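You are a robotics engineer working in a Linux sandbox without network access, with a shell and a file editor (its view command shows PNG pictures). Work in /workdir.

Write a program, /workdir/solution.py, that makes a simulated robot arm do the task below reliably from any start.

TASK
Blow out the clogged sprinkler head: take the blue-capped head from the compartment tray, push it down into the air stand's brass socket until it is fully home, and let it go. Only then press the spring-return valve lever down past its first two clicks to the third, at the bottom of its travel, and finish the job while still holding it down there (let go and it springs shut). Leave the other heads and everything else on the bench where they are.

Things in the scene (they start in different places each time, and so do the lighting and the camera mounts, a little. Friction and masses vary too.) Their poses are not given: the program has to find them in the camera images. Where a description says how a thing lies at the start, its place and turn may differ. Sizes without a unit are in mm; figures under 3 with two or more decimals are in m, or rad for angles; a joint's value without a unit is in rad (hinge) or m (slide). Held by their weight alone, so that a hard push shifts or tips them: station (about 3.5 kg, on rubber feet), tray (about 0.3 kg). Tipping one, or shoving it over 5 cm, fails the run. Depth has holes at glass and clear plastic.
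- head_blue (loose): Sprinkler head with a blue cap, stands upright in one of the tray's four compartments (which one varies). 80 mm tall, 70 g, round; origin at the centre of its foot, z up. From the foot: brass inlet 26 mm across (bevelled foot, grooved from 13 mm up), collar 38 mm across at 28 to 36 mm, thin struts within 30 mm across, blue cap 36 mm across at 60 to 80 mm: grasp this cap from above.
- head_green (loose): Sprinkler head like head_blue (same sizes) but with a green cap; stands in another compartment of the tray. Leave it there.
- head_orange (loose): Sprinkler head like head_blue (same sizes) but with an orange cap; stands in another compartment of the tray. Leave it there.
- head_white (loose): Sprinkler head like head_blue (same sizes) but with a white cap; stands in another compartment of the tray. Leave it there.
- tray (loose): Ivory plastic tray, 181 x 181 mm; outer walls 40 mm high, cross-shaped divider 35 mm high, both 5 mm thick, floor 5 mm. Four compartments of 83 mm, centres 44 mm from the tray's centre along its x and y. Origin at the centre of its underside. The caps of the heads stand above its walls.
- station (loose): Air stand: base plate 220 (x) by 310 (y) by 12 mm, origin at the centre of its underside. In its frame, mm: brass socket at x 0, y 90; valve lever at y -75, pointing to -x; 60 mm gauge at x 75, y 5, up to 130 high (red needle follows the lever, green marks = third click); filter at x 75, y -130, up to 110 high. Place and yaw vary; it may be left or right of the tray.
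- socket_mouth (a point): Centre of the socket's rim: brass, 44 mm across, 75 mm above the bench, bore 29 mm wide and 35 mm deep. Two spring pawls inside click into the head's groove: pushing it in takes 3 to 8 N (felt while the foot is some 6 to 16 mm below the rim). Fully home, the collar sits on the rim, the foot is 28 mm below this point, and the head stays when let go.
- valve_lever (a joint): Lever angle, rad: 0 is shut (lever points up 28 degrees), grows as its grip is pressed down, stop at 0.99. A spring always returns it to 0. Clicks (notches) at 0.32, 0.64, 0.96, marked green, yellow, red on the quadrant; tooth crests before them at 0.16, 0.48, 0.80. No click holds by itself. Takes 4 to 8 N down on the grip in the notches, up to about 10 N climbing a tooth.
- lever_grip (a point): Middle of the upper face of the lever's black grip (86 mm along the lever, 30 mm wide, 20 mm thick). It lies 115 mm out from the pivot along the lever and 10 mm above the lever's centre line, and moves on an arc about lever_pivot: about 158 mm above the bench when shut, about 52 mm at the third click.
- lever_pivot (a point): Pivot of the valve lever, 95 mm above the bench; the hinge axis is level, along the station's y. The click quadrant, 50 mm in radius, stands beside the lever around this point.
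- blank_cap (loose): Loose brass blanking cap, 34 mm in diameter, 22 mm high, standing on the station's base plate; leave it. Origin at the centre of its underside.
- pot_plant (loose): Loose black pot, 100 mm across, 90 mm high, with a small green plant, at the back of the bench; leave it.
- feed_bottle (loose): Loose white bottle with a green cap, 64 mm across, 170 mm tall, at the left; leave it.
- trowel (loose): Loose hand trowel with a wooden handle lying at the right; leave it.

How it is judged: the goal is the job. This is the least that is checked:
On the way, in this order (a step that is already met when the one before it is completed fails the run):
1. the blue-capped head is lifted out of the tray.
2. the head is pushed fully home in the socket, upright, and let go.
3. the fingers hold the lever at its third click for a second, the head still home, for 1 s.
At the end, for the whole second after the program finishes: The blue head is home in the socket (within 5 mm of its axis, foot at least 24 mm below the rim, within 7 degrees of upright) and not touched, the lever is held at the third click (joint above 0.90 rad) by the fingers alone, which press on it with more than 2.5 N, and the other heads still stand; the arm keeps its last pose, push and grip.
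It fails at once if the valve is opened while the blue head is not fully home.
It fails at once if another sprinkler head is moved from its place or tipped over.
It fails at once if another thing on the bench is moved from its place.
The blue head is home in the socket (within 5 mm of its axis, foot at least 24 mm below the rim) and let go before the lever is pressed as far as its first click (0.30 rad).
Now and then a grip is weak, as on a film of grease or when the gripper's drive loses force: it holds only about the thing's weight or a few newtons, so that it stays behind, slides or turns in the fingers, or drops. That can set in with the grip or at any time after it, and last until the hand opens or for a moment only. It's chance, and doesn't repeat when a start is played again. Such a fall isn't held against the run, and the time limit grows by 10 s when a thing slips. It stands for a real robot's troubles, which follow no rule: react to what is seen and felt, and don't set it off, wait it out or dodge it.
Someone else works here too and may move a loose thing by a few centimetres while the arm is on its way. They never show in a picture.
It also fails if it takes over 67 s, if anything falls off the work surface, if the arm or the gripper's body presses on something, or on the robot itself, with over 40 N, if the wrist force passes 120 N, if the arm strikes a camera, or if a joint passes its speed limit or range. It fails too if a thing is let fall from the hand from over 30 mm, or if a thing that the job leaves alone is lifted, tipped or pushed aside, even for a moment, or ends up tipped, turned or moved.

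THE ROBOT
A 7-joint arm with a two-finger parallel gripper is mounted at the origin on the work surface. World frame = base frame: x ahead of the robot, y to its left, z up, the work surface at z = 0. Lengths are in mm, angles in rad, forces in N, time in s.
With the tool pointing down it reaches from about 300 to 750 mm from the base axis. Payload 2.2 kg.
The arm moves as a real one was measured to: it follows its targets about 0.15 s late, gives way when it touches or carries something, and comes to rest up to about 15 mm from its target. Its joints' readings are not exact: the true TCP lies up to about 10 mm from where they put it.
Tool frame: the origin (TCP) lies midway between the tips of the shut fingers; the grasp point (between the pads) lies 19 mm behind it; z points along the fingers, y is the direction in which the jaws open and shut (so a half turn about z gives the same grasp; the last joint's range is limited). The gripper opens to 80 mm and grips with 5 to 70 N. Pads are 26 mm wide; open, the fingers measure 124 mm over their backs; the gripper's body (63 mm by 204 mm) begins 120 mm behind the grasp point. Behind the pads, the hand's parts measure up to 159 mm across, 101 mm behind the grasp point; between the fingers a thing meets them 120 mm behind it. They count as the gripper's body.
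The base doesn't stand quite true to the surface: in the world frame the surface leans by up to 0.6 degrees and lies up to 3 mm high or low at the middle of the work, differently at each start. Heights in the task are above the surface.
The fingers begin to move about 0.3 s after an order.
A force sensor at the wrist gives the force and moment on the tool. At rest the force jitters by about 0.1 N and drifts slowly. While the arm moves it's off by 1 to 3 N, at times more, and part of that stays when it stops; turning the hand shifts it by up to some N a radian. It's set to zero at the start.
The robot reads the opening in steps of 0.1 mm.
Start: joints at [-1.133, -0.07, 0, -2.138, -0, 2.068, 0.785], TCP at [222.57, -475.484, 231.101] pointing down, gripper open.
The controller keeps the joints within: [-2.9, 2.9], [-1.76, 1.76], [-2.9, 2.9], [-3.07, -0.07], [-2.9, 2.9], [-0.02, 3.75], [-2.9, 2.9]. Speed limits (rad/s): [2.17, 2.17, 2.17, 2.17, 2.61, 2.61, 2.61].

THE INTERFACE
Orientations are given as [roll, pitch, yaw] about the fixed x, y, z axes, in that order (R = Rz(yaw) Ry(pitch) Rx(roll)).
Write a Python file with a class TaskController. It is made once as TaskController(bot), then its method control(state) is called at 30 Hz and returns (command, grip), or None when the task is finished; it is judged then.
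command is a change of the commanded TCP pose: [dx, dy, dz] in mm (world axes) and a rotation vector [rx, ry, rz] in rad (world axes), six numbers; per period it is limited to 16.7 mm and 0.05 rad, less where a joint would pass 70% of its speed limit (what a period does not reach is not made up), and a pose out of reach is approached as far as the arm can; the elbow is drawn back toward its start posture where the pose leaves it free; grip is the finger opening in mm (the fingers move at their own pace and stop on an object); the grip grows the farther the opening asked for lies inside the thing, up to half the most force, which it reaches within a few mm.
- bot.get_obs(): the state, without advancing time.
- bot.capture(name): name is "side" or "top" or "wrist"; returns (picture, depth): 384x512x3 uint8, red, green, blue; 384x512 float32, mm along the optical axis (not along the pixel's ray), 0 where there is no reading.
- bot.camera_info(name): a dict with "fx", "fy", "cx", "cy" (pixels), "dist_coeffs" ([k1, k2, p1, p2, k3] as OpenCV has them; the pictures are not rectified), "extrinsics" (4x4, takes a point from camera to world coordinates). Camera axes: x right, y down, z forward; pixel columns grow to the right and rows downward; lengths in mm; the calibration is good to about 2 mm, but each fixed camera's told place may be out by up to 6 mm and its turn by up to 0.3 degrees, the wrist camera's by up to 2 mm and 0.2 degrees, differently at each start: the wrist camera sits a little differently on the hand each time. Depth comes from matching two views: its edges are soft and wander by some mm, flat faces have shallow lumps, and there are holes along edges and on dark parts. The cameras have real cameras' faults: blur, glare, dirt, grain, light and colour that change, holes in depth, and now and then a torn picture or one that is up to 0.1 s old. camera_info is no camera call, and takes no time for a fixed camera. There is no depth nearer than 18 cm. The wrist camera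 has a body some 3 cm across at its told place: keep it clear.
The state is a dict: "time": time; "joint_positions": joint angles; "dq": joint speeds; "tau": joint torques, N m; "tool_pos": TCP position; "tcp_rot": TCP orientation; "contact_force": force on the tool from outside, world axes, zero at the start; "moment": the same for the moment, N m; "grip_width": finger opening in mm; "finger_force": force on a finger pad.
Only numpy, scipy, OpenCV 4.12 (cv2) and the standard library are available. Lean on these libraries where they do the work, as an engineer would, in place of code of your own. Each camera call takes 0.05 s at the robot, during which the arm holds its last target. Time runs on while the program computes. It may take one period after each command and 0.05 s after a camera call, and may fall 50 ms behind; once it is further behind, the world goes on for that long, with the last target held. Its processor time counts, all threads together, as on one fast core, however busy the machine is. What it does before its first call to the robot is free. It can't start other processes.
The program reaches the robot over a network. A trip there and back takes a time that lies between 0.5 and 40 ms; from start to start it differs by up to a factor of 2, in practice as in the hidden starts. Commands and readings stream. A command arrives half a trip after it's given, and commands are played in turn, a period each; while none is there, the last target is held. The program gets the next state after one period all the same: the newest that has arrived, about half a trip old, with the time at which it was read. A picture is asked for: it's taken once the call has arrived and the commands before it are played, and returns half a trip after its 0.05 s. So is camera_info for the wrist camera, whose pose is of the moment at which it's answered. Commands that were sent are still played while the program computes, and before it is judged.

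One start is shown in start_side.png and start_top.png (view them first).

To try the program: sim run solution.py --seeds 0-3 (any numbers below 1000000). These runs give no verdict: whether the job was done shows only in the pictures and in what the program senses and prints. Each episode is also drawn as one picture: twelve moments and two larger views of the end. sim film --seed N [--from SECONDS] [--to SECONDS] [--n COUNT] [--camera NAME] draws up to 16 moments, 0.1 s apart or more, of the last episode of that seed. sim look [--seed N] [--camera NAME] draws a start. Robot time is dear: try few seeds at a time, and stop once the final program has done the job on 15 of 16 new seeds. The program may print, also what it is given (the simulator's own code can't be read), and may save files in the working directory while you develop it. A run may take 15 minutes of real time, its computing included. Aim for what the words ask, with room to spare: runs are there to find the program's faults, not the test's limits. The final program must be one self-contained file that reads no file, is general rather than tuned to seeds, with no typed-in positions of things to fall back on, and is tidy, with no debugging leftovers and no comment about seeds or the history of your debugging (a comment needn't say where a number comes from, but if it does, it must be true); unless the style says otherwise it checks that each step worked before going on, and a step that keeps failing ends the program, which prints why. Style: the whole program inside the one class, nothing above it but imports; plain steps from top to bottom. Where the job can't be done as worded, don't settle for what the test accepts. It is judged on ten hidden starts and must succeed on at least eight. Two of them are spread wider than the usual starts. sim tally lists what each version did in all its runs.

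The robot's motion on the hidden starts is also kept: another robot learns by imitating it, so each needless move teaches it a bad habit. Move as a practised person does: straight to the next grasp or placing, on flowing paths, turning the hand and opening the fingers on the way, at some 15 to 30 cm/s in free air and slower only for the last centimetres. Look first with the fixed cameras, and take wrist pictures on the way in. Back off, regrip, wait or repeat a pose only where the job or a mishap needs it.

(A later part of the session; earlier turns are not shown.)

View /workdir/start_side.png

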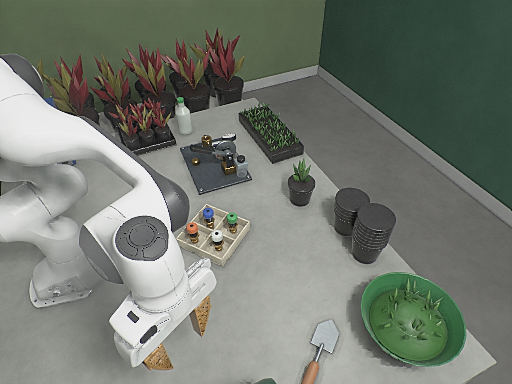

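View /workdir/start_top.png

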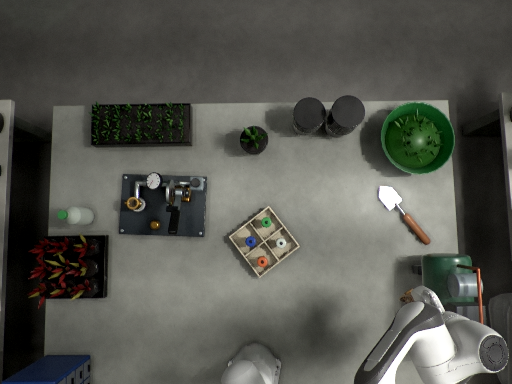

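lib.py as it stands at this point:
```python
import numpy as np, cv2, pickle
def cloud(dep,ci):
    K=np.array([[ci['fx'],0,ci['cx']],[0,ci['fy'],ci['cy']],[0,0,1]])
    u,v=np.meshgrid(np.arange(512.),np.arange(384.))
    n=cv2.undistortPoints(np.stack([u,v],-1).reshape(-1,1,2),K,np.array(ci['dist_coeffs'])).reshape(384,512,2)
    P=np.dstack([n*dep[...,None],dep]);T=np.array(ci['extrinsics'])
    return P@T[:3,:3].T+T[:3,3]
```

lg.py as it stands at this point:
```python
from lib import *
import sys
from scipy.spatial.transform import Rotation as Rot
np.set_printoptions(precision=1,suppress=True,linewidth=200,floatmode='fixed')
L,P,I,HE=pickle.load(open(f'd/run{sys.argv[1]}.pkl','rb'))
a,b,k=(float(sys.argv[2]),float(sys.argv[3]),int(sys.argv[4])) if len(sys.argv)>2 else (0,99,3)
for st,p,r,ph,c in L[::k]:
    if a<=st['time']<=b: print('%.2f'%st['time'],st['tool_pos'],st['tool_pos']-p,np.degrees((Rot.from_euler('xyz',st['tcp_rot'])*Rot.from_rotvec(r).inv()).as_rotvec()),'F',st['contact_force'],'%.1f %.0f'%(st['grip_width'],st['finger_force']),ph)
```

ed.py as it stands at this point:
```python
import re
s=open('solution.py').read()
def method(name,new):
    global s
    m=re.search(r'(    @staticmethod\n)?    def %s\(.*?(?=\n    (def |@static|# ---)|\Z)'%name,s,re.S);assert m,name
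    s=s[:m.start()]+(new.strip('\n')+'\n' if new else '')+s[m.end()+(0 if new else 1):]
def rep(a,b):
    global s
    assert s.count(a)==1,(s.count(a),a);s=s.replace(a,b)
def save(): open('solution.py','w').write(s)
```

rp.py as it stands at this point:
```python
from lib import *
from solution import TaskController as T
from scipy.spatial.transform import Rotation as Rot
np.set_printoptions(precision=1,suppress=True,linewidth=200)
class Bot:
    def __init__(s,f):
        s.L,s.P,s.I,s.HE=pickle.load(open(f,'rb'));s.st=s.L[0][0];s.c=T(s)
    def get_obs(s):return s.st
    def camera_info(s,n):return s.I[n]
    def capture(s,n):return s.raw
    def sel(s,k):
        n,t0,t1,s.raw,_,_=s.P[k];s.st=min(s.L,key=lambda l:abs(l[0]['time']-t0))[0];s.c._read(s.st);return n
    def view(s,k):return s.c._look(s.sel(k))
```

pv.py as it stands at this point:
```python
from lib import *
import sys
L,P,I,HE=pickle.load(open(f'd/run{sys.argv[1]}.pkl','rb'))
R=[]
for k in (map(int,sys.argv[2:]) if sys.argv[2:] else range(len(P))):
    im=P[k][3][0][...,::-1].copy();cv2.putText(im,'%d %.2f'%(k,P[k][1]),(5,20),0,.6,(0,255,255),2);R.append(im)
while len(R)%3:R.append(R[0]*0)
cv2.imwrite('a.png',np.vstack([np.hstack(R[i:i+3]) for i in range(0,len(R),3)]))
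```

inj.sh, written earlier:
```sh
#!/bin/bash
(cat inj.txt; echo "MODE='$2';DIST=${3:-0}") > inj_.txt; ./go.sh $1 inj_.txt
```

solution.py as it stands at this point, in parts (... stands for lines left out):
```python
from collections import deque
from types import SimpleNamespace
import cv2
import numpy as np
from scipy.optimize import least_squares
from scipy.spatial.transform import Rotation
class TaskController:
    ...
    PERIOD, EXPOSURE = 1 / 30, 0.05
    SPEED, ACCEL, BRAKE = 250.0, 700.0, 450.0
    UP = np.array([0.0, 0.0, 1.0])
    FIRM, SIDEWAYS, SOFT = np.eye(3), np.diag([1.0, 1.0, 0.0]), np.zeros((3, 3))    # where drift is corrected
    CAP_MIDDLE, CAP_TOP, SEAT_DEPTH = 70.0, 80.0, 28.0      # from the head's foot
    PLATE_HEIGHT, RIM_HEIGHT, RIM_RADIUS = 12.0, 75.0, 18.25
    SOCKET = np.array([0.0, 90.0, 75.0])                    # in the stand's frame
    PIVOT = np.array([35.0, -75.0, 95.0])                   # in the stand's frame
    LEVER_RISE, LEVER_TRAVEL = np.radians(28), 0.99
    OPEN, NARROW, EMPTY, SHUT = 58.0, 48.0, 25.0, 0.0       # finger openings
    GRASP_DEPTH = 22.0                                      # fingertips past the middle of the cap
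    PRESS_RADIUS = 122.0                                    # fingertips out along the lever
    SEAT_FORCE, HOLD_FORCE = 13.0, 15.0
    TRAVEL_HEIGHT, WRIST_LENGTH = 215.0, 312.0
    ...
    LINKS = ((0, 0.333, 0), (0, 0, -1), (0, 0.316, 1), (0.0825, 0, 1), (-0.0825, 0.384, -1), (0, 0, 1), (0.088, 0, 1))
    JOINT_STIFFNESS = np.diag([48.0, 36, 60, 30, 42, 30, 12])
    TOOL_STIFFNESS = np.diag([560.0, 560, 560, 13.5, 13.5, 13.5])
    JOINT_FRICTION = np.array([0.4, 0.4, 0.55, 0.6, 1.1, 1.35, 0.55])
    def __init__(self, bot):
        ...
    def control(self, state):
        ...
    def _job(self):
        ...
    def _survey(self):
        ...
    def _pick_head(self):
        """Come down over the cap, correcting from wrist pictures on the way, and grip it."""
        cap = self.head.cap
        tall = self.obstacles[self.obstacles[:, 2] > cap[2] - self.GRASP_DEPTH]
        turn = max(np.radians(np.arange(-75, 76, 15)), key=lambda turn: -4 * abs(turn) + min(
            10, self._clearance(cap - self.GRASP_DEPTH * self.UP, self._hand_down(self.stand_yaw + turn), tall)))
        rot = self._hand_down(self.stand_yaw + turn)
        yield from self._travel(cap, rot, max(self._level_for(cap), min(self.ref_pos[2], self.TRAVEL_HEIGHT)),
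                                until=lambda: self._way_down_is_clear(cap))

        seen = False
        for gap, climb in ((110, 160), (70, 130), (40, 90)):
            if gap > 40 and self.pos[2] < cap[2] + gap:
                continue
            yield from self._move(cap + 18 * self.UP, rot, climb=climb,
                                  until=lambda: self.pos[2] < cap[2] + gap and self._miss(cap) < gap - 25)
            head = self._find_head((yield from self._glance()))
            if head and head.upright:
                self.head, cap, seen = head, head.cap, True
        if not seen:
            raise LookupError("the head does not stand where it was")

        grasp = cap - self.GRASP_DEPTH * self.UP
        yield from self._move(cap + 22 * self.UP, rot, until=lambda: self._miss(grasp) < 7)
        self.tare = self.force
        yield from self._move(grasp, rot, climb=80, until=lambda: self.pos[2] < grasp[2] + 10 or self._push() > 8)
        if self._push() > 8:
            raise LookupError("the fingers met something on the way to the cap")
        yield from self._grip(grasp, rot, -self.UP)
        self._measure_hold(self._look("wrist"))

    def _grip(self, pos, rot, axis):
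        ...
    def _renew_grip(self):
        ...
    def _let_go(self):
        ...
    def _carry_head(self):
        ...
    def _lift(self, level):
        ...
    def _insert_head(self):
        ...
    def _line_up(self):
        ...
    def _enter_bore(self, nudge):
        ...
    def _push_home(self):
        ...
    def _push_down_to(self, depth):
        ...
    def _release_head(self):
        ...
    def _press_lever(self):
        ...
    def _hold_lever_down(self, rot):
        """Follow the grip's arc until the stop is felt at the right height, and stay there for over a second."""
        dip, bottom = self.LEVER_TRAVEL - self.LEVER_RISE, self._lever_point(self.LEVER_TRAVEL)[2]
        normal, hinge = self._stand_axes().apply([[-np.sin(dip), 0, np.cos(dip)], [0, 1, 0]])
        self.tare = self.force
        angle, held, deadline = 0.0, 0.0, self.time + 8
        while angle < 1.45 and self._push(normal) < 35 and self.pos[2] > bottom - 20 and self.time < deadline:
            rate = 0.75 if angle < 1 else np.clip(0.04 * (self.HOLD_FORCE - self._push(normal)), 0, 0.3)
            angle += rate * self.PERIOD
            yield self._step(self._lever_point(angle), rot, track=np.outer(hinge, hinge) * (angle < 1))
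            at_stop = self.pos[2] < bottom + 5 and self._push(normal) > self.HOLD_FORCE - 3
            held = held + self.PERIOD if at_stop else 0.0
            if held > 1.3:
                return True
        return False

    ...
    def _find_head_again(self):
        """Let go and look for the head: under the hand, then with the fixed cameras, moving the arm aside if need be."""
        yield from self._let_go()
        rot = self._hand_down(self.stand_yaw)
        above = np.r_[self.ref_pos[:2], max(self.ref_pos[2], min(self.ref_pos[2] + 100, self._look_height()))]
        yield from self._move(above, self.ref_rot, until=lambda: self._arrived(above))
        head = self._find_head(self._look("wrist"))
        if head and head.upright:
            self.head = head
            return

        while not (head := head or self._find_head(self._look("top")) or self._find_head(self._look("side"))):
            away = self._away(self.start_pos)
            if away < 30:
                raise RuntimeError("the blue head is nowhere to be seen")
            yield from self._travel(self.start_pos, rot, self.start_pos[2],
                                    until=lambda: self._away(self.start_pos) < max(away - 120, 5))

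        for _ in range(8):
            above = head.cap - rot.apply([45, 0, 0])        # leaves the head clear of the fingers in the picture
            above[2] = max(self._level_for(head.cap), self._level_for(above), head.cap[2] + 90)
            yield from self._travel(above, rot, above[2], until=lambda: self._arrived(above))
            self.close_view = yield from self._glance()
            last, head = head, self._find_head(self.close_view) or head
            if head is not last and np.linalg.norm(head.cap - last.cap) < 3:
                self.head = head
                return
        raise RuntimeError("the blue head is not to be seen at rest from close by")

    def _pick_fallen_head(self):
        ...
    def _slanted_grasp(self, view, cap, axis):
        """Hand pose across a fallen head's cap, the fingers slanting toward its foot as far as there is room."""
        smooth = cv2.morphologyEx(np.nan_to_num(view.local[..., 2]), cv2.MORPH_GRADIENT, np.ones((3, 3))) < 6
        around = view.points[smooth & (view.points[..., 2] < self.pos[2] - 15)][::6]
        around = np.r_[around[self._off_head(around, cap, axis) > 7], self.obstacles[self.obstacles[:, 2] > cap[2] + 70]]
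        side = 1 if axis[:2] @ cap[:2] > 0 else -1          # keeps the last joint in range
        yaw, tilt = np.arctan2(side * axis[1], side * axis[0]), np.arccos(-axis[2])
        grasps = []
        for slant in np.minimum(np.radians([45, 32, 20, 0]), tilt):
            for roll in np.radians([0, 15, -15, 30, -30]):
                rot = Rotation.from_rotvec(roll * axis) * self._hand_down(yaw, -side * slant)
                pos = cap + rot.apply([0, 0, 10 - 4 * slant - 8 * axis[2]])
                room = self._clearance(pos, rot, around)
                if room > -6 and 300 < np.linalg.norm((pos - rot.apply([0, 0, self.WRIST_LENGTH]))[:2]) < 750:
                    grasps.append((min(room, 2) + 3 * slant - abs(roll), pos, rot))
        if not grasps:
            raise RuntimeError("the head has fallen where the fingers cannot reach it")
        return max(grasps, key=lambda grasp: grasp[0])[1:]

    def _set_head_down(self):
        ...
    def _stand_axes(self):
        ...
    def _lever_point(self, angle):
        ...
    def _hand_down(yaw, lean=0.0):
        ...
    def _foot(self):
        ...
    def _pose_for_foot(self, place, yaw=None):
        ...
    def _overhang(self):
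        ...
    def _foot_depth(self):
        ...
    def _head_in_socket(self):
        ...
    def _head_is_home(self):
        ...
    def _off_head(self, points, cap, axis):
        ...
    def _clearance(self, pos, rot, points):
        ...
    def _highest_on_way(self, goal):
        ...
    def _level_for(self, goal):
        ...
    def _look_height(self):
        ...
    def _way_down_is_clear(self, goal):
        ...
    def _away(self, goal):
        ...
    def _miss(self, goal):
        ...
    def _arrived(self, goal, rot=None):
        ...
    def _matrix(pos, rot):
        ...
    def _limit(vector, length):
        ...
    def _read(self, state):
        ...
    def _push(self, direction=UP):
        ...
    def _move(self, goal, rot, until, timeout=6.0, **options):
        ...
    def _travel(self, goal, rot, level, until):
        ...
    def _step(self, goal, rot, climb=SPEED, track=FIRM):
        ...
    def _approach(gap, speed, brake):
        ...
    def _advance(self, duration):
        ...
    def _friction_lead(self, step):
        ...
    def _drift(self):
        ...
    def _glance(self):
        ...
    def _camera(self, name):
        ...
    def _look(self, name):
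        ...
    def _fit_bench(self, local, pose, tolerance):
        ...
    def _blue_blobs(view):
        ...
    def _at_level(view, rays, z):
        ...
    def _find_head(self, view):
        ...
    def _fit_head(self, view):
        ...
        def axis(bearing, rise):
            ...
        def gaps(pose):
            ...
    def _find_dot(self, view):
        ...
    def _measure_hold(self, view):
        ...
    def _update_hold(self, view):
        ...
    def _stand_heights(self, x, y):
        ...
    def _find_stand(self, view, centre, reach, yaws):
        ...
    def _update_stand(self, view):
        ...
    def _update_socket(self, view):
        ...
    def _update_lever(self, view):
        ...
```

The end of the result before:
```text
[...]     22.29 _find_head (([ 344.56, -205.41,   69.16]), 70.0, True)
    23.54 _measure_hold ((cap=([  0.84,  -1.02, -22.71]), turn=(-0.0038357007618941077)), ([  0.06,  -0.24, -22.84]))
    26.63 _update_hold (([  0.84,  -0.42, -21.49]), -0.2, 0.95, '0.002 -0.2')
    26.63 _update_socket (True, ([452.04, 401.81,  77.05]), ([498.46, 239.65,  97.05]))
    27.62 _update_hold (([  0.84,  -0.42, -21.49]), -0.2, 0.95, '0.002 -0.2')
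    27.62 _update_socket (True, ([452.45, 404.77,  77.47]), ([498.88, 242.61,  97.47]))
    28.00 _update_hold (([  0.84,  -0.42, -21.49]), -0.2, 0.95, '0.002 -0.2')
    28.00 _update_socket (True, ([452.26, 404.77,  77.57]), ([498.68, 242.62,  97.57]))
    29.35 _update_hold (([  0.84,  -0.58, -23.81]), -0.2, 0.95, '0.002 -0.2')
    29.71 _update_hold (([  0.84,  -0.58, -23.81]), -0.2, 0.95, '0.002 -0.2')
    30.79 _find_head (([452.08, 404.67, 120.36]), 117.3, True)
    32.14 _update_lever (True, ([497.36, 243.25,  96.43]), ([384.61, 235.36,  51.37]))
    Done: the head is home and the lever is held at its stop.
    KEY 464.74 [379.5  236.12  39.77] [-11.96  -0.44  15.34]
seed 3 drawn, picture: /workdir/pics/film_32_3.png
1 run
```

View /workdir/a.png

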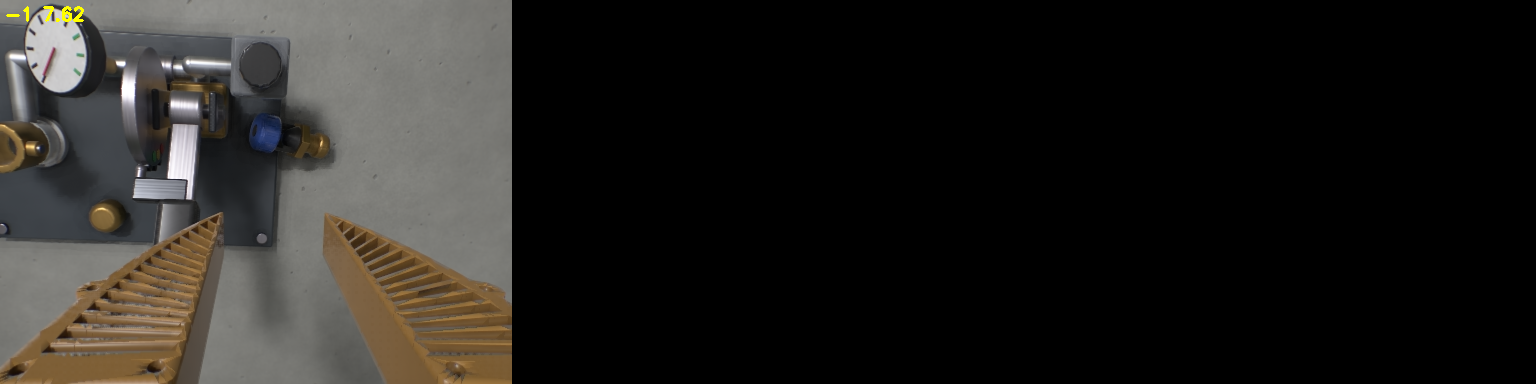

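```bash
cd /workdir; cat > jl.py <<'E'
from lib import *
import sys,itertools
np.set_printoptions(precision=2,suppress=True,linewidth=200)
L=pickle.load(open(f'd/run{sys.argv[1]}.pkl','rb'))[0]
for k,g in itertools.groupby(L,key=lambda l:l[3]):
    g=[l[0] for l in g]
    if len(g)>2 and float(sys.argv[2])<g[0]['time']<float(sys.argv[3]): print('%.1f %.1fs'%(g[0]['time'],g[-1]['time']-g[0]['time']),k,g[-1]['tool_pos'].round(),g[-1]['joint_positions'],'dq %.2f'%max(abs(x['dq']).max() for x in g),'F %.1f'%max(np.linalg.norm(x['contact_force']) for x in g),'w %.1f'%g[-1]['grip_width'])
E
python3 jl.py 3 5 40; python3 lg.py 3 32 35 5; sim film --seed 3 --from 8 --to 22 --n 12
```

```text
5.2 0.8s _find_head_again:293/_let_go:160 [459. -22. 243.] [-0.33 -0.3   0.27 -2.34  0.07  2.06  0.62] dq 0.42 F 1.7 w 42.8
6.0 0.1s _find_head_again:296 [459. -20. 243.] [-0.31 -0.3   0.26 -2.34  0.07  2.06  0.63] dq 0.09 F 0.7 w 56.7
6.1 1.2s _find_head_again:312/_travel:507 [423. -74. 122.] [-0.28 -0.22  0.12 -2.62  0.02  2.43  0.53] dq 0.59 F 2.0 w 58.0
7.3 2.6s _pick_fallen_head:327 [470. -53. 120.] [-0.99 -0.03  1.15 -2.44 -0.7   2.26  2.88] dq 1.55 F 2.2 w 48.0
10.0 0.9s _pick_fallen_head:328 [467. -58.  43.] [-1.8  -0.42  1.96 -2.51 -0.32  2.6   2.76] dq 1.45 F 2.4 w 48.0
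11.0 1.0s _pick_fallen_head:331 [468. -72.  17.] [-1.84 -0.56  2.02 -2.51 -0.15  2.69  2.67] dq 0.24 F 1.0 w 48.0
12.0 0.5s _pick_fallen_head:334/_grip:140 [468. -73.  11.] [-1.85 -0.59  2.04 -2.51 -0.11  2.71  2.65] dq 0.14 F 1.0 w 35.5
12.5 0.4s _set_head_down:374/_lift:178 [476. -74.  31.] [-1.79 -0.59  1.96 -2.5  -0.1   2.67  2.62] dq 0.62 F 2.9 w 32.6
12.9 1.1s _set_head_down:376/_travel:507 [ 384. -176.  168.] [-0.78 -0.54  0.53 -2.82 -0.04  2.58  1.56] dq 1.84 F 3.4 w 32.6
14.0 2.3s _set_head_down:377/_travel:507 [ 343. -207.  188.] [-0.33 -0.01  0.33 -2.38 -0.77  1.72  0.24] dq 1.69 F 3.2 w 32.6
16.4 0.7s _set_head_down:378 [ 339. -209.  123.] [-0.25  0.14  0.26 -2.42 -0.87  1.79  0.31] dq 0.36 F 1.8 w 32.6
17.1 0.4s _set_head_down:379 [ 344. -208.   83.] [-0.18  0.26  0.18 -2.38 -0.89  1.83  0.38] dq 0.32 F 2.2 w 32.6
17.6 1.2s _set_head_down:381 [ 343. -207.   55.] [-0.05  0.32  0.05 -2.38 -0.9   1.89  0.42] dq 0.14 F 1.5 w 32.6
18.8 0.5s _set_head_down:383/_let_go:160 [ 348. -210.   58.] [-0.01  0.33  0.01 -2.37 -0.9   1.89  0.41] dq 0.11 F 5.8 w 45.1
19.3 0.5s _set_head_down:385 [ 349. -207.   99.] [ 0.03  0.24 -0.02 -2.37 -0.85  1.82  0.34] dq 0.44 F 2.0 w 58.0
19.9 1.7s _set_head_down:387 [ 345. -199.  133.] [-0.22 -0.3  -0.26 -2.64 -0.22  2.31  0.35] dq 0.47 F 1.7 w 58.0
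21.6 0.6s _pick_head:120 [ 344. -201.  109.] [-0.27 -0.3  -0.28 -2.73 -0.12  2.47  0.28] dq 0.36 F 1.0 w 58.0
22.2 0.6s _pick_head:131 [ 344. -205.   58.] [-0.29 -0.14 -0.26 -2.75 -0.06  2.64  0.23] dq 0.30 F 1.1 w 58.0
22.9 0.6s _pick_head:134/_grip:140 [ 345. -206.   46.] [-0.33 -0.1  -0.21 -2.75 -0.05  2.68  0.21] dq 0.21 F 0.8 w 35.7
23.5 0.5s _carry_head:168/_lift:178 [ 353. -207.   79.] [-0.38 -0.17 -0.16 -2.7  -0.05  2.56  0.22] dq 0.58 F 2.7 w 32.5
24.0 2.5s _carry_head:169/_travel:507 [424. 293. 260.] [ 0.13 -0.16  0.47 -2.15  0.04  2.04  1.28] dq 0.62 F 2.4 w 32.8
26.6 0.6s _insert_head:184/_line_up:198 [450. 402. 212.] [ 0.31  0.19  0.45 -1.89 -0.12  2.06  1.53] dq 0.70 F 2.5 w 32.8
27.2 0.3s _insert_head:184/_line_up:202 [454. 404. 177.] [ 0.36  0.24  0.4  -1.91 -0.13  2.13  1.53] dq 0.25 F 2.2 w 32.8
27.6 0.3s _insert_head:184/_line_up:202 [453. 403. 155.] [ 0.41  0.25  0.35 -1.96 -0.13  2.2   1.54] dq 0.22 F 2.3 w 32.8
27.9 0.2s _insert_head:184/_enter_bore:213 [452. 405. 139.] [ 0.44  0.26  0.32 -1.97 -0.13  2.24  1.54] dq 0.17 F 1.8 w 32.8
28.2 0.5s _insert_head:184/_enter_bore:216 [452. 404. 122.] [ 0.49  0.28  0.26 -2.   -0.13  2.29  1.54] dq 0.12 F 1.7 w 32.8
28.7 0.5s _insert_head:185/_push_home:224/_push_down_to:240 [453. 404. 105.] [ 0.54  0.3   0.21 -2.01 -0.13  2.33  1.54] dq 0.15 F 6.3 w 30.9
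29.3 0.3s _insert_head:185/_push_home:231/_push_down_to:240 [453. 404.  95.] [ 0.57  0.32  0.18 -2.02 -0.13  2.35  1.54] dq 0.16 F 16.8 w 30.9
29.6 0.5s _release_head:245/_let_go:160 [458. 403.  97.] [ 0.59  0.32  0.15 -2.01 -0.09  2.35  1.52] dq 0.16 F 20.9 w 43.3
30.2 0.5s _release_head:248 [458. 408. 131.] [ 0.6   0.27  0.14 -1.97 -0.07  2.27  1.49] dq 0.40 F 2.3 w 58.0
30.7 1.0s _press_lever:259/_travel:507 [405. 266. 200.] [ 0.57 -0.17  0.02 -2.34 -0.01  2.19  1.31] dq 0.80 F 2.1 w 0.5
31.8 0.2s _press_lever:260 [397. 245. 196.] [ 0.56 -0.23 -0.   -2.42 -0.01  2.21  1.28] dq 0.41 F 1.3 w 0.5
32.1 3.5s _press_lever:266/_hold_lever_down:282 [379. 236.  40.] [ 0.55  0.03  0.01 -2.6  -0.02  2.66  1.28] dq 0.34 F 19.5 w 0.5
32.06 [396.4 243.5 195.1] [-1.0  7.2  7.8] [ 0.7 -1.6 -0.1] F [-0.4 -0.3  0.1] 0.5 0 _press_lever:261/_glance:564
32.27 [394.3 237.4 187.4] [ 2.2  2.0 16.6] [ 0.9 -1.9  0.0] F [0.6 0.2 0.5] 0.5 0 _press_lever:266/_hold_lever_down:282
32.44 [389.3 234.9 174.5] [ 3.6 -0.4 20.1] [ 0.9 -1.9  0.1] F [-0.2 -0.3  0.6] 0.5 0 _press_lever:266/_hold_lever_down:282
32.61 [382.9 235.7 159.8] [ 2.5  0.7 21.5] [ 0.8 -2.0  0.0] F [-0.3 -3.2  7.0] 0.5 3 _press_lever:266/_hold_lever_down:282
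32.77 [377.0 234.9 147.5] [ 0.1  0.1 25.5] [ 0.9 -2.1 -0.0] F [-1.2 -0.4  6.8] 0.5 3 _press_lever:266/_hold_lever_down:282
32.94 [371.0 234.8 130.0] [-4.6  0.1 23.5] [ 0.8 -2.1  0.0] F [-1.8 -1.1  5.3] 0.5 3 _press_lever:266/_hold_lever_down:282
33.11 [367.9 234.9 114.6] [-8.3  0.1 22.9] [ 0.8 -2.0  0.1] F [-4.5 -0.3  7.9] 0.5 4 _press_lever:266/_hold_lever_down:282
33.27 [366.6 234.8 100.8] [-12.0  -0.1  23.6] [ 0.8 -2.0  0.1] F [-4.7  0.4  7.0] 0.5 3 _press_lever:266/_hold_lever_down:282
33.44 [366.9 235.3  85.5] [-15.6   0.1  22.1] [ 0.8 -1.9  0.1] F [-4.4 -0.7  6.1] 0.5 4 _press_lever:266/_hold_lever_down:282
33.61 [368.7 235.5  72.1] [-16.9   0.1  19.2] [ 0.8 -1.9  0.1] F [-5.3 -0.0  8.4] 0.5 5 _press_lever:266/_hold_lever_down:282
33.77 [371.2 235.6  61.0] [-16.8  -0.0  15.0] [ 0.7 -2.0  0.2] F [-5.1  0.5  6.7] 0.5 4 _press_lever:266/_hold_lever_down:282
33.94 [374.0 235.6  52.7] [-16.6  -0.2  12.2] [ 0.6 -1.8  0.4] F [-6.0  1.0  5.4] 0.5 4 _press_lever:266/_hold_lever_down:282
34.11 [376.4 235.8  46.5] [-17.0  -0.2  11.0] [ 0.6 -1.7  0.5] F [-6.1  0.5  6.5] 0.5 4 _press_lever:266/_hold_lever_down:282
34.27 [378.4 235.8  42.1] [-18.0  -0.4  11.1] [ 0.5 -1.6  0.6] F [-6.7  0.7  6.3] 0.5 4 _press_lever:266/_hold_lever_down:282
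34.44 [379.3 236.1  40.1] [-18.8  -0.2  11.6] [ 0.5 -1.5  0.6] F [-11.3  -0.5  14.0] 0.5 9 _press_lever:266/_hold_lever_down:282
34.61 [379.4 236.1  39.9] [-19.0  -0.2  11.9] [ 0.5 -1.5  0.6] F [-11.5  -0.6  14.8] 0.5 9 _press_lever:266/_hold_lever_down:282
34.77 [379.5 236.1  39.8] [-18.9  -0.2  11.9] [ 0.5 -1.5  0.7] F [-11.7  -0.7  15.1] 0.5 10 _press_lever:266/_hold_lever_down:282
34.94 [379.5 236.1  39.8] [-18.9  -0.2  11.9] [ 0.5 -1.5  0.7] F [-11.8  -0.5  15.3] 0.5 10 _press_lever:266/_hold_lever_down:282
picture: /workdir/pics/part_2_3.png
```

```bash
cd /workdir; cat > e4.py <<'E'
from ed import *
rep('''        side = 1 if axis[:2] @ cap[:2] > 0 else -1          # keeps the last joint in range
''','''        ahead = Rotation.from_euler("z", np.pi / 4).apply(cap)      # the hand's heading with the last joint centred
        side = 1 if axis[:2] @ ahead[:2] > 0 else -1
''')
rep("np.radians([45, 32, 20, 0]), tilt","np.radians([45, 32, 20, 0, -20, -35]), tilt")
rep("10 - 4 * slant - 8","10 - 4 * abs(slant) - 8")
rep('''        for _ in range(8):
            above = head.cap''','''        rot = self._hand_down(np.arctan2(head.cap[1], head.cap[0]))
        for _ in range(8):
            above = head.cap''')
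rep("cap + 18 * self.UP, rot, climb=climb","cap + 22 * self.UP, rot, climb=climb")
rep("bottom - 20","bottom - 26")
save()
w=open('inj.txt').read()
w=w.replace("            if 'stay' in MODE and 'carry' in ph: s.t0=s.time;s.dur=.45\n","")
w=w.replace("        if s.t0 is None and s.hold:","        if s.t0 is None and 'stay' in MODE and '_grip' in ph: s.t0=s.time+.33;s.dur=.6\n        if s.t0 is None and s.hold:")
w=w.replace("s.time<s.t0+s.dur: return r[0],(36.2 if 'push' in MODE else 38)","s.t0<=s.time<s.t0+s.dur: return r[0],(38 if 'drop' in MODE else DIST)")
open('inj.txt','w').write(w)
E
python3 e4.py; ./inj.sh 5 push 34.8 | grep -v -e _socket -e _stand; ./inj.sh 4 push 36.2| grep -v -e _socket -e _stand; ./inj.sh 8 stay 35| grep -v -e _socket -e _stand; python3 lg.py 5 8.2 10.5 3; python3 lg.py 4 8.5 12 2
```

```text
seed 5: ran (57.98 s, 0.38 s of it while the program computed)
  peaks (forces smoothed over 0.04 s; joint_speed as a share of its limit): {'wrist_N': 19.13, 'joint_speed': 0.56}
  printed:
    0.11 _find_head (([ 637.61, -195.71,   64.13]), 73.9, True)
    2.52 _find_head (([ 646.74, -201.9 ,   75.53]), 75.0, True)
    2.70 _find_head (([ 645.13, -202.16,   76.8 ]), 75.0, True)
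    2.92 _find_head (([ 644.76, -201.36,   76.84]), 74.9, True)
    4.13 _measure_hold ((cap=([  0.49,  -0.18, -23.21]), turn=(0.009057552988078331)), ([ -1.32,  -1.27, -23.11]))
    4.6 s: the head slipped out of the fingers.
    5.48 _find_head (([ 645.86, -203.66,   77.19]), 74.9, True)
    5.80 _find_head (([ 645.76, -203.79,   76.96]), 74.8, True)
    6.06 _find_head (([ 645.87, -203.39,   76.36]), 74.9, True)
    7.31 _measure_hold ((cap=([  1.96,  -0.02, -23.03]), turn=(0.0014902292259675988)), ([ -0.  ,  -0.37, -22.33]))
    9.56 _update_hold (([  1.96,  -0.03, -22.67]), 0.1, 0.94, '0.007 -0.9')
    10.28 _update_hold (([  1.96,  -0.03, -22.67]), 0.1, 0.94, '0.007 -0.9')
    10.66 _update_hold (([  1.96,  -0.03, -22.67]), 0.1, 0.94, '0.004 -0.9')
    12.11 _update_hold (([  1.96,   0.31, -36.61]), 0.1, 0.91, '0.004 -0.9')
    12.57 _update_hold (([  1.96,   0.38, -50.88]), 0.1, 0.72, '0.004 -0.9')
    13.72 _find_head (([722.09, 275.23,  31.88]), 26.1, False)
    13.83 _find_head (([715.99, 294.84,  36.6 ]), 30.9, False)
    14.02 _find_head (([717.07, 324.7 ,  29.29]), 23.4, False)
    14.0 s: the head is not home.
    14.10 _find_head (([715.81, 335.6 ,  29.55]), 23.6, False)
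    15.32 _find_head (([705.  , 416.84,  30.85]), 23.7, False)
    16.31 _find_head (([703.98, 420.9 ,  31.78]), 23.7, False)
    16.39 _find_head (([703.99, 420.97,  32.06]), 23.9, False)
    16.39 _fit_head (([705.09, 420.33,  25.87]), ([-0.99, -0.12, -0.02]))
    28.90 _find_head (([445.16, 349.45,  30.  ]), 23.6, False)
    29.65 _find_head (([444.83, 349.84,  29.72]), 23.8, False)
    29.65 _fit_head (([443.31, 350.25,  23.55]), ([ 0.61, -0.79, -0.02]))
    43.19 _find_head (([363.95,  27.5 ,  73.31]), 70.0, True)
    43.78 _find_head (([364.55,  28.63,  72.12]), 69.9, True)
    45.10 _measure_hold ((cap=([  1.45,  -0.15, -23.09]), turn=(0.007643714042660314)), ([ -0.16,   1.41, -22.83]))
    46.95 _update_hold (([  1.45,  -0.09, -23.72]), 0.4, 0.93, '0.008 -1.6')
    47.97 _update_hold (([  1.45,  -0.09, -23.72]), 0.4, 0.94, '0.005 -0.6')
    48.28 _update_hold (([  1.45,  -0.09, -23.72]), 0.4, 0.94, '0.008 -1.6')
    50.13 _update_hold (([  1.45,  -0.09, -23.72]), 0.4, 0.94, '0.008 -1.6')
    50.52 _update_hold (([  1.45,  -0.17, -24.86]), 0.4, 0.94, '0.008 -1.6')
    51.61 _find_head (([617.65, 206.16, 122.72]), 117.1, True)
    52.96 _update_lever (True, ([638.74,  34.03,  99.02]), ([526.81,  49.76,  53.97]))
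    Done: the head is home and the lever is held at its stop.
    KEY 464.87 [524.37  51.57  46.32] [-10.16   1.63  15.32]
seed 5 drawn, picture: /workdir/pics/film_33_5.png
1 run
seed 4: ran (20.37 s, 0.25 s of it while the program computed)
  peaks (forces smoothed over 0.04 s; joint_speed as a share of its limit): {'wrist_N': 10.2, 'joint_speed': 0.45}
  printed:
    0.10 _find_head (([645.84, 157.04,  74.71]), 74.8, True)
    3.53 _find_head (([657.15, 151.48,  78.76]), 75.3, True)
    3.78 _find_head (([658.54, 151.86,  79.9 ]), 75.2, True)
    3.97 _find_head (([654.69, 150.22,  80.02]), 75.2, True)
    5.22 _measure_hold ((cap=([ -0.59,  -0.49, -23.31]), turn=(-0.0005081315612362752)), ([ -1.59,   0.2 , -23.06]))
    6.90 _update_hold (([ -0.59,  -0.49, -22.9 ]), -0.0, 0.9, '0.004 -1.0')
    7.49 _update_hold (([ -0.59,  -0.49, -22.9 ]), -0.0, 0.83, '0.001 -0.0')
    7.78 _update_hold (([ -0.59,  -0.49, -22.9 ]), -0.0, 0.83, '0.004 -1.0')
    9.06 _update_hold (([ -0.59,   0.53, -34.49]), -0.0, 0.84, '0.004 -1.0')
    9.57 _update_hold (([ -0.59,   0.99, -53.45]), -0.0, 0.67, '0.004 -1.0')
    9.6 s: the head did not go in.
    16.5 s: the head had slid too far up the fingers and was set down.
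    16.56 _find_head None
    16.62 _find_head (([748.71, -35.39,  19.89]), 20.8, True)
    18.60 _find_head (([757.58, -44.95,  30.05]), 24.7, False)
    18.98 _find_head (([757.41, -44.89,  30.12]), 24.7, False)
    18.98 _fit_head (([760.26, -44.79,  23.37]), ([-0.33,  0.94, -0.02]))
    Gave up: the head has fallen where the fingers cannot reach it.
    KEY 463.37 [710.5  -43.05 209.97] [ 0.71 -0.84  0.28]
seed 4 drawn, picture: /workdir/pics/film_34_4.png
1 run
seed 8: ran (16.02 s, 0.16 s of it while the program computed)
  peaks (forces smoothed over 0.04 s; joint_speed as a share of its limit): {'wrist_N': 21.1, 'joint_speed': 0.26}
  printed:
    0.10 _find_head (([493.81, 125.13,  74.95]), 71.6, True)
    3.23 _find_head (([502.13, 127.04,  79.37]), 74.9, True)
    3.42 _find_head (([501.73, 127.55,  79.3 ]), 74.9, True)
    3.67 _find_head (([501.12, 127.85,  79.12]), 74.9, True)
    4.95 _measure_hold ((cap=([  0.38,  -0.93, -23.11]), turn=(0.005601988171517649)), ([ -1.48,  -0.19, -23.16]))
    6.47 _update_hold (([  0.38,  -0.99, -22.61]), 0.3, 0.93, '0.007 -0.7')
    7.06 _update_hold (([  0.38,  -0.99, -22.61]), 0.3, 0.91, '0.004 -0.7')
    7.34 _update_hold (([  0.38,  -0.99, -22.61]), 0.3, 0.91, '0.004 -0.7')
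    8.62 _update_hold (([  0.38,  -0.99, -22.61]), 0.3, 0.91, '0.004 -0.7')
    9.01 _update_hold (([  0.38,  -1.48, -22.61]), 0.3, 0.91, '0.004 -0.7')
    10.09 _find_head (([ 480.98, -131.68,  121.92]), 117.1, True)
    11.42 _update_lever (True, ([ 541.85, -290.5 ,  100.33]), ([ 429.93, -306.23,   55.27]))
    Done: the head is home and the lever is held at its stop.
    KEY 488.86 [ 427.83 -306.11   49.84] [-10.36  -1.88  15.75]
seed 8 drawn, picture: /workdir/pics/film_35_8.png
1 run
8.24 [ 645.4 -183.7  165.2] [  4.0 -36.0 -27.5] [-0.8 -1.2 -0.1] F [ 0.1 -1.3 -1.5] 30.9 35 _carry_head:169/_travel:509
8.34 [ 646.2 -160.7  182.5] [  6.6 -35.6 -20.7] [-0.7 -1.1  0.0] F [ 0.1  0.2 -0.4] 30.9 35 _carry_head:169/_travel:509
8.44 [ 645.4 -136.6  196.2] [  7.8 -35.1 -14.9] [-0.6 -1.0  0.2] F [ 0.5  0.6 -0.1] 30.9 35 _carry_head:169/_travel:509
8.54 [ 641.9 -116.9  205.0] [  6.2 -39.7 -11.7] [-0.6 -0.9  0.2] F [ 0.4  0.7 -0.2] 30.9 35 _carry_head:169/_travel:509
8.64 [637.6 -98.7 210.6] [  3.9 -46.2  -9.4] [-0.5 -0.7  0.2] F [-0.0 -0.6 -0.6] 30.9 35 _carry_head:169/_travel:509
8.74 [634.7 -75.8 215.3] [  3.0 -48.2  -6.3] [-0.4 -0.7  0.1] F [ 1.3 -1.8 -0.5] 30.9 35 _carry_head:169/_travel:509
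8.84 [633.1 -47.9 218.9] [  3.5 -45.1  -3.3] [-0.4 -0.8  0.2] F [ 0.5  0.0 -0.3] 30.9 35 _carry_head:169/_travel:509
8.94 [629.8 -20.4 220.4] [  2.1 -42.5  -2.0] [-0.5 -0.7  0.2] F [0.5 1.0 0.8] 30.9 35 _carry_head:169/_travel:509
9.04 [625.3   2.7 220.1] [ -0.4 -44.3  -2.4] [-0.7 -0.5  0.2] F [-0.6  0.5 -0.6] 30.9 35 _carry_head:169/_travel:509
9.14 [622.6  23.5 220.3] [ -1.0 -48.5  -2.2] [-0.7 -0.5  0.1] F [-0.6 -0.9  0.0] 30.9 35 _carry_head:169/_travel:509
9.24 [621.7  46.6 221.1] [  0.0 -50.3  -1.4] [-0.7 -0.7  0.1] F [-0.6 -1.4  0.4] 30.9 35 _carry_head:169/_travel:509
9.34 [619.7  73.1 221.4] [  0.1 -48.8  -1.1] [-0.7 -0.8  0.1] F [ 1.3  0.8 -0.4] 30.9 35 _carry_head:169/_travel:509
9.44 [616.1  99.9 221.8] [ -1.7 -44.8  -0.8] [-0.7 -0.9  0.1] F [-0.6  0.4 -1.1] 30.9 35 _carry_head:169/_travel:509
9.59 [614.5 135.6 224.8] [ -1.1 -40.7   5.0] [-0.7 -1.4  0.2] F [-1.1 -1.2  0.5] 30.9 35 _insert_head:184/_line_up:198
9.69 [615.7 155.7 225.8] [  0.5 -37.3  13.6] [-0.6 -1.7  0.1] F [ 0.8 -0.6  1.4] 30.9 35 _insert_head:184/_line_up:198
9.79 [613.6 173.9 220.2] [ -2.4 -30.1  19.4] [-0.6 -1.4  0.0] F [ 0.3 -1.4  0.4] 30.9 35 _insert_head:184/_line_up:198
9.89 [610.6 190.3 208.5] [ -6.5 -18.4  20.6] [-0.7 -1.0 -0.0] F [-1.0  1.1  0.3] 30.9 35 _insert_head:184/_line_up:202
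9.99 [611.0 202.2 195.3] [-6.9 -5.6 16.3] [-0.8 -1.0 -0.0] F [-0.4  0.8 -0.7] 30.9 35 _insert_head:184/_line_up:202
10.09 [613.6 207.0 183.8] [-4.4  1.6 11.5] [-0.7 -1.1 -0.0] F [-0.6  1.2 -0.8] 30.9 35 _insert_head:184/_line_up:202
10.19 [617.2 204.4 176.6] [-0.8  0.4 12.6] [-0.7 -1.2 -0.4] F [ 0.1  0.1 -1.1] 30.9 35 _insert_head:184/_line_up:204/_glance:566
10.34 [621.0 199.6 170.6] [ 3.5 -5.9 13.7] [-0.7 -1.2 -0.8] F [-0.1 -0.6 -0.2] 30.9 35 _insert_head:184/_line_up:202
10.44 [621.1 201.2 165.4] [ 3.8 -4.8 13.9] [-0.6 -1.2 -0.7] F [-0.3 -0.3  0.3] 30.9 35 _insert_head:184/_line_up:202
8.51 [ 592.8 -118.2  123.7] [-0.8  0.1  7.5] [-0.4 -0.9  0.0] F [-0.4 -0.2 -0.8] 32.6 35 _insert_head:184/_enter_bore:216
8.57 [ 592.9 -118.6  121.2] [-0.7 -0.3  7.6] [-0.4 -0.9 -0.0] F [-0.9 -2.9  2.4] 32.6 35 _insert_head:185/_push_home:224/_push_down_to:240
8.64 [ 593.8 -119.9  120.4] [ 0.2 -1.6  9.5] [-0.5 -1.1 -0.1] F [ 0.7 -0.7  3.1] 33.9 6 _insert_head:185/_push_home:224/_push_down_to:240
8.71 [ 594.3 -120.2  119.8] [ 0.7 -1.9 11.6] [-0.5 -1.2 -0.1] F [ 0.9 -0.2  1.7] 35.7 0 _insert_head:185/_push_home:224/_push_down_to:240
8.78 [ 593.8 -120.1  117.4] [ 0.2 -1.8 11.8] [-0.5 -1.1 -0.1] F [ 0.9 -0.2  0.9] 36.0 0 _insert_head:185/_push_home:224/_push_down_to:240
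8.84 [ 593.1 -120.0  113.5] [-0.5 -1.7 10.6] [-0.5 -1.0 -0.1] F [0.2 0.2 0.1] 36.2 0 _insert_head:185/_push_home:224/_push_down_to:240
8.91 [ 592.8 -119.9  109.4] [-0.8 -1.6  9.2] [-0.5 -1.0 -0.1] F [0.7 0.6 0.4] 36.2 0 _insert_head:185/_push_home:224/_push_down_to:240
8.97 [ 593.0 -119.9  106.0] [-0.6 -1.6  9.4] [-0.5 -1.0 -0.0] F [1.1 0.3 0.6] 36.2 0 _insert_head:185/_push_home:226/_glance:566
9.09 [ 593.6 -119.7  101.7] [ 0.0 -1.4  8.7] [-0.5 -1.0 -0.0] F [0.7 0.0 1.3] 36.2 0 _insert_head:185/_push_home:231/_push_down_to:240
9.16 [ 593.6 -119.7   99.3] [ 0.0 -1.4  9.0] [-0.5 -1.0 -0.0] F [0.5 0.3 1.1] 36.2 0 _insert_head:185/_push_home:231/_push_down_to:240
9.22 [ 593.6 -119.7   96.9] [-0.0 -1.4  9.3] [-0.5 -1.0 -0.0] F [ 1.0 -0.1  0.9] 36.2 0 _insert_head:185/_push_home:231/_push_down_to:240
9.29 [ 593.4 -119.7   94.3] [-0.2 -1.3  9.4] [-0.5 -1.0  0.0] F [0.9 0.1 0.7] 36.2 0 _insert_head:185/_push_home:231/_push_down_to:240
9.36 [ 593.3 -119.6   91.6] [-0.3 -1.3  9.3] [-0.5 -1.0  0.0] F [0.8 0.2 1.0] 36.2 0 _insert_head:185/_push_home:231/_push_down_to:240
9.43 [ 593.3 -119.5   88.8] [-0.3 -1.2  9.2] [-0.5 -1.0  0.0] F [0.6 0.6 0.7] 36.2 0 _insert_head:185/_push_home:231/_push_down_to:240
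9.49 [ 593.2 -119.5   86.0] [-0.3 -1.2  9.1] [-0.5 -1.0  0.0] F [0.8 0.3 0.7] 36.2 0 _insert_head:185/_push_home:231/_push_down_to:240
9.61 [ 593.4 -119.5   81.5] [-0.2 -1.1  4.9] [-0.5 -1.0  0.0] F [-1.3  0.3  8.6] 36.2 5 _insert_head:190
9.68 [ 593.7 -119.5   81.7] [ 0.1 -1.2  2.4] [-0.5 -1.1  0.0] F [-2.2  0.6  6.8] 36.2 3 _insert_head:190
9.74 [ 593.6 -119.5   81.7] [ 0.1 -1.2 -3.5] [-0.5 -1.1  0.0] F [-1.9  0.1  6.6] 36.2 3 _insert_head:190
9.81 [ 593.8 -119.4   81.9] [  0.2  -1.1 -12.4] [-0.5 -1.1  0.0] F [-1.9 -0.1  5.1] 36.2 3 _insert_head:190
9.88 [ 594.4 -119.4   82.8] [  0.8  -1.1 -20.3] [-0.5 -1.1  0.1] F [-0.6 -0.3 -0.5] 36.2 0 _insert_head:190
9.94 [ 596.4 -119.4   85.6] [  2.8  -1.1 -24.8] [-0.5 -1.2  0.1] F [ 0.3 -0.4 -0.9] 36.2 0 _insert_head:190
10.01 [ 599.0 -119.3   91.2] [  5.4  -1.0 -25.0] [-0.5 -1.2  0.1] F [ 0.5 -0.6 -0.5] 36.2 0 _insert_head:190
10.07 [ 600.8 -119.2   99.2] [  7.2  -0.9 -21.5] [-0.5 -1.3  0.2] F [ 0.4 -0.9 -0.8] 36.2 0 _insert_head:190
10.14 [ 600.7 -119.0  107.9] [  7.1  -0.7 -16.1] [-0.5 -1.2  0.2] F [ 1.1 -0.1  0.0] 36.2 0 _insert_head:190
10.21 [ 599.0 -118.6  116.1] [  5.4  -0.3 -10.1] [-0.5 -1.1  0.2] F [1.1 0.8 0.7] 36.2 0 _insert_head:190
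10.28 [ 597.1 -118.2  123.2] [ 3.5  0.1 -4.5] [-0.4 -1.0  0.2] F [ 0.3 -0.2  0.4] 36.2 0 _insert_head:190
10.34 [ 595.7 -117.8  128.1] [ 3.9  0.2 -2.1] [-0.4 -1.0  0.5] F [ 0.2 -0.5  0.5] 36.2 0 _insert_head:192/_set_head_down:379/_travel:509
10.41 [ 594.8 -117.6  130.5] [ 7.4 -0.2 -4.1] [-0.4 -0.9  0.8] F [ 0.1 -0.1  0.5] 36.2 0 _insert_head:192/_set_head_down:379/_travel:509
10.47 [ 593.8 -117.5  130.6] [ 13.4  -1.1 -10.1] [-0.4 -0.8  0.9] F [ 0.7 -0.4  0.2] 36.2 0 _insert_head:192/_set_head_down:379/_travel:509
10.54 [ 591.5 -117.0  129.9] [ 20.8  -2.0 -18.4] [-0.3 -0.7  0.5] F [ 0.6 -0.5 -0.7] 36.2 0 _insert_head:192/_set_head_down:379/_travel:509
10.61 [ 587.9 -116.3  130.9] [ 29.6  -3.2 -26.1] [-0.3 -0.5  0.2] F [ 0.9 -0.4 -1.5] 36.2 0 _insert_head:192/_set_head_down:379/_travel:509
10.68 [ 582.5 -115.7  135.4] [ 38.6  -4.7 -29.8] [-0.4 -0.4  0.0] F [ 0.9 -0.5 -1.1] 36.2 0 _insert_head:192/_set_head_down:379/_travel:509
10.74 [ 574.5 -114.9  144.0] [ 45.4  -6.1 -28.5] [-0.5 -0.2 -0.1] F [ 1.4 -1.9 -1.6] 36.2 0 _insert_head:192/_set_head_down:379/_travel:509
10.81 [ 563.3 -113.6  155.4] [ 49.5  -7.0 -23.4] [-0.7 -0.1 -0.0] F [ 2.1 -1.2 -1.0] 36.2 0 _insert_head:192/_set_head_down:379/_travel:509
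10.88 [ 548.9 -111.8  167.3] [ 50.8  -7.6 -16.7] [-0.9  0.1  0.1] F [ 0.8 -0.5  0.4] 36.2 0 _insert_head:192/_set_head_down:379/_travel:509
10.94 [ 532.5 -109.5  177.1] [ 50.4  -7.7 -10.9] [-1.1  0.1  0.2] F [ 1.7 -0.1  1.8] 36.2 0 _insert_head:192/_set_head_down:379/_travel:509
11.01 [ 514.6 -106.6  183.3] [48.3 -7.0 -7.7] [-1.2 -0.0  0.3] F [0.7 0.4 1.9] 36.2 0 _insert_head:192/_set_head_down:379/_travel:509
11.07 [ 495.0 -103.0  186.0] [42.8 -5.6 -7.1] [-1.2  0.1  0.4] F [-0.0  1.2  1.7] 36.2 0 _insert_head:192/_set_head_down:379/_travel:509
11.14 [475.4 -99.4 186.7] [35.7 -3.8 -7.6] [-1.2  0.4  0.5] F [0.5 0.2 0.5] 36.2 0 _insert_head:192/_set_head_down:379/_travel:509
11.21 [458.3 -96.4 187.6] [29.5 -2.4 -7.4] [-1.2  0.5  0.5] F [-1.1 -0.1 -0.5] 36.2 0 _insert_head:192/_set_head_down:379/_travel:509
11.28 [445.0 -94.6 189.7] [25.4 -1.9 -5.6] [-1.2  0.3  0.5] F [-0.7  0.0  0.4] 36.2 0 _insert_head:192/_set_head_down:379/_travel:509
11.34 [434.8 -93.8 192.7] [23.0 -2.2 -2.8] [-1.3 -0.1  0.4] F [-1.1  0.0 -0.3] 36.2 0 _insert_head:192/_set_head_down:379/_travel:509
11.41 [426.4 -93.3 195.4] [20.8 -2.7 -0.2] [-1.3 -0.5  0.2] F [ 0.1  0.2 -0.0] 36.2 0 _insert_head:192/_set_head_down:379/_travel:509
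11.47 [418.6 -92.6 196.8] [17.9 -2.8  1.2] [-1.3 -0.8  0.1] F [1.0 0.3 0.0] 36.2 0 _insert_head:192/_set_head_down:379/_travel:509
11.54 [411.1 -91.5 196.9] [14.1 -2.2  1.3] [-1.3 -0.9  0.0] F [-0.1  0.4 -0.3] 36.2 0 _insert_head:192/_set_head_down:379/_travel:509
11.61 [404.3 -90.2 196.3] [ 9.9 -1.3  0.6] [-1.3 -0.9 -0.0] F [-0.2 -0.1 -0.1] 36.2 0 _insert_head:192/_set_head_down:379/_travel:509
11.68 [398.9 -89.1 195.9] [ 6.1 -0.4  0.2] [-1.3 -1.0 -0.0] F [ 0.5 -0.2 -0.4] 36.2 0 _insert_head:192/_set_head_down:379/_travel:509
11.74 [395.2 -88.3 196.0] [3.6 0.2 1.1] [-1.3 -1.1 -0.0] F [-0.0  0.3 -0.1] 36.2 0 _insert_head:192/_set_head_down:380
11.81 [393.2 -88.2 196.6] [2.4 0.3 5.6] [-1.3 -1.2 -0.1] F [ 0.3 -0.1  0.3] 36.2 0 _insert_head:192/_set_head_down:380
11.88 [391.8 -88.2 197.0] [ 1.4  0.1 12.9] [-1.3 -1.3 -0.1] F [ 0.2 -0.6  1.3] 36.2 0 _insert_head:192/_set_head_down:380
11.94 [389.3 -88.1 195.0] [-1.3  0.3 19.6] [-1.3 -1.1 -0.2] F [ 0.4 -0.6  2.1] 36.2 0 _insert_head:192/_set_head_down:380
```

```bash
cd /workdir; cat > v10.py <<'E'
from rp import *
import time
for s in (5,4,8,0,2,6,9,10,3):
    b=Bot(f'd/run{s}.pkl');c=b.c;o=[]
    for k,p in enumerate(b.P):
        if p[0]!='wrist':continue
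        b.sel(k)
        if not 26<c.width<40: continue
        v=b.view(k);t=time.time();w=v.blueness[190:345,235:320];F=[]
        r=np.hypot(*np.mgrid[-20:21,-20:21])
        for R in np.arange(8.5,15.6,.125):
            _,m,_,l=cv2.minMaxLoc(cv2.matchTemplate(w,np.clip((r-R)/4,-.5,.5).astype('f4'),cv2.TM_CCOEFF_NORMED));F.append((m,R,l))
        m,R,l=max(F);u,vv=l[0]+255,l[1]+210
        pol=cv2.warpPolar(v.blueness,(80,48),(u,vv),20,cv2.INTER_LINEAR);g=np.diff(cv2.GaussianBlur(pol,(9,3),0),axis=1)[:,28:68];e=(g.argmax(1)+28.5)/4
        o.append('%.1f: %.2f R%.2f e%.2f v%d'%(p[1],m,R,np.median(e+np.roll(e,24))/2,vv))
    print(s,' | '.join(o))
print(time.time()-t)
E
python3 v10.py; python3 pv.py 4 7 8 9
```

View /workdir/a.png

```text
5 4.1: 0.96 R11.38 e11.12 v257 | 7.3: 0.97 R11.50 e11.25 v254 | 9.5: 0.97 R11.38 e11.00 v254 | 10.2: 0.96 R11.38 e11.12 v254 | 10.6: 0.98 R11.38 e11.12 v254 | 12.1: 0.98 R12.62 e12.44 v267 | 12.5: 0.99 R14.88 e14.75 v284 | 45.0: 0.96 R11.25 e11.00 v256 | 46.9: 0.96 R11.25 e10.94 v256 | 47.9: 0.97 R11.38 e11.12 v256 | 48.2: 0.97 R11.25 e11.00 v256 | 50.1: 0.97 R11.38 e11.12 v256 | 50.5: 0.98 R11.38 e11.19 v257
4 5.2: 0.94 R11.50 e11.31 v259 | 6.8: 0.91 R11.38 e11.38 v259 | 7.4: 0.83 R11.50 e11.19 v259 | 7.7: 0.84 R11.50 e11.31 v259 | 9.0: 0.90 R12.75 e12.69 v270 | 9.5: 0.89 R14.88 e14.69 v293
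8 4.9: 0.96 R11.62 e11.38 v257 | 6.4: 0.95 R11.62 e11.50 v257 | 7.0: 0.93 R11.62 e11.50 v257 | 7.3: 0.93 R11.62 e11.44 v257 | 8.6: 0.93 R11.62 e11.44 v257 | 9.0: 0.93 R11.62 e11.50 v257
0 5.2: 0.95 R11.62 e11.38 v261 | 7.2: 0.94 R11.50 e11.38 v261 | 7.8: 0.97 R11.50 e11.31 v261 | 8.1: 0.97 R11.50 e11.44 v261 | 10.2: 0.96 R11.75 e11.56 v263
2 5.2: 0.91 R12.12 e11.81 v264 | 7.5: 0.91 R12.00 e11.81 v264 | 8.0: 0.93 R12.00 e11.88 v264 | 8.5: 0.93 R12.00 e11.88 v264 | 10.1: 0.94 R12.12 e12.00 v264
6 5.2: 0.80 R15.50 e11.06 v267 | 6.8: 0.88 R11.62 e11.38 v262 | 7.5: 0.92 R11.88 e11.56 v262 | 7.8: 0.92 R11.88 e11.56 v262 | 9.3: 0.89 R12.00 e11.44 v263
9 3.6: 0.93 R12.12 e11.75 v258 | 6.9: 0.82 R11.75 e11.50 v257 | 7.8: 0.87 R11.88 e11.44 v257 | 8.0: 0.87 R11.88 e11.50 v257 | 10.3: 0.87 R11.88 e11.50 v257
10 4.9: 0.89 R11.50 e11.31 v264 | 6.7: 0.97 R11.50 e11.31 v264 | 7.3: 0.98 R11.50 e11.31 v264 | 7.5: 0.98 R11.50 e11.38 v264 | 9.2: 0.97 R11.62 e11.50 v264
3 3.4: 0.92 R11.62 e11.38 v257 | 23.5: 0.95 R11.50 e11.38 v256 | 26.6: 0.98 R11.38 e11.25 v255 | 27.6: 0.98 R11.38 e11.25 v255 | 27.9: 0.98 R11.38 e11.19 v255 | 29.3: 0.98 R11.50 e11.38 v257 | 29.6: 0.98 R11.62 e11.44 v257
0.010238170623779297
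```

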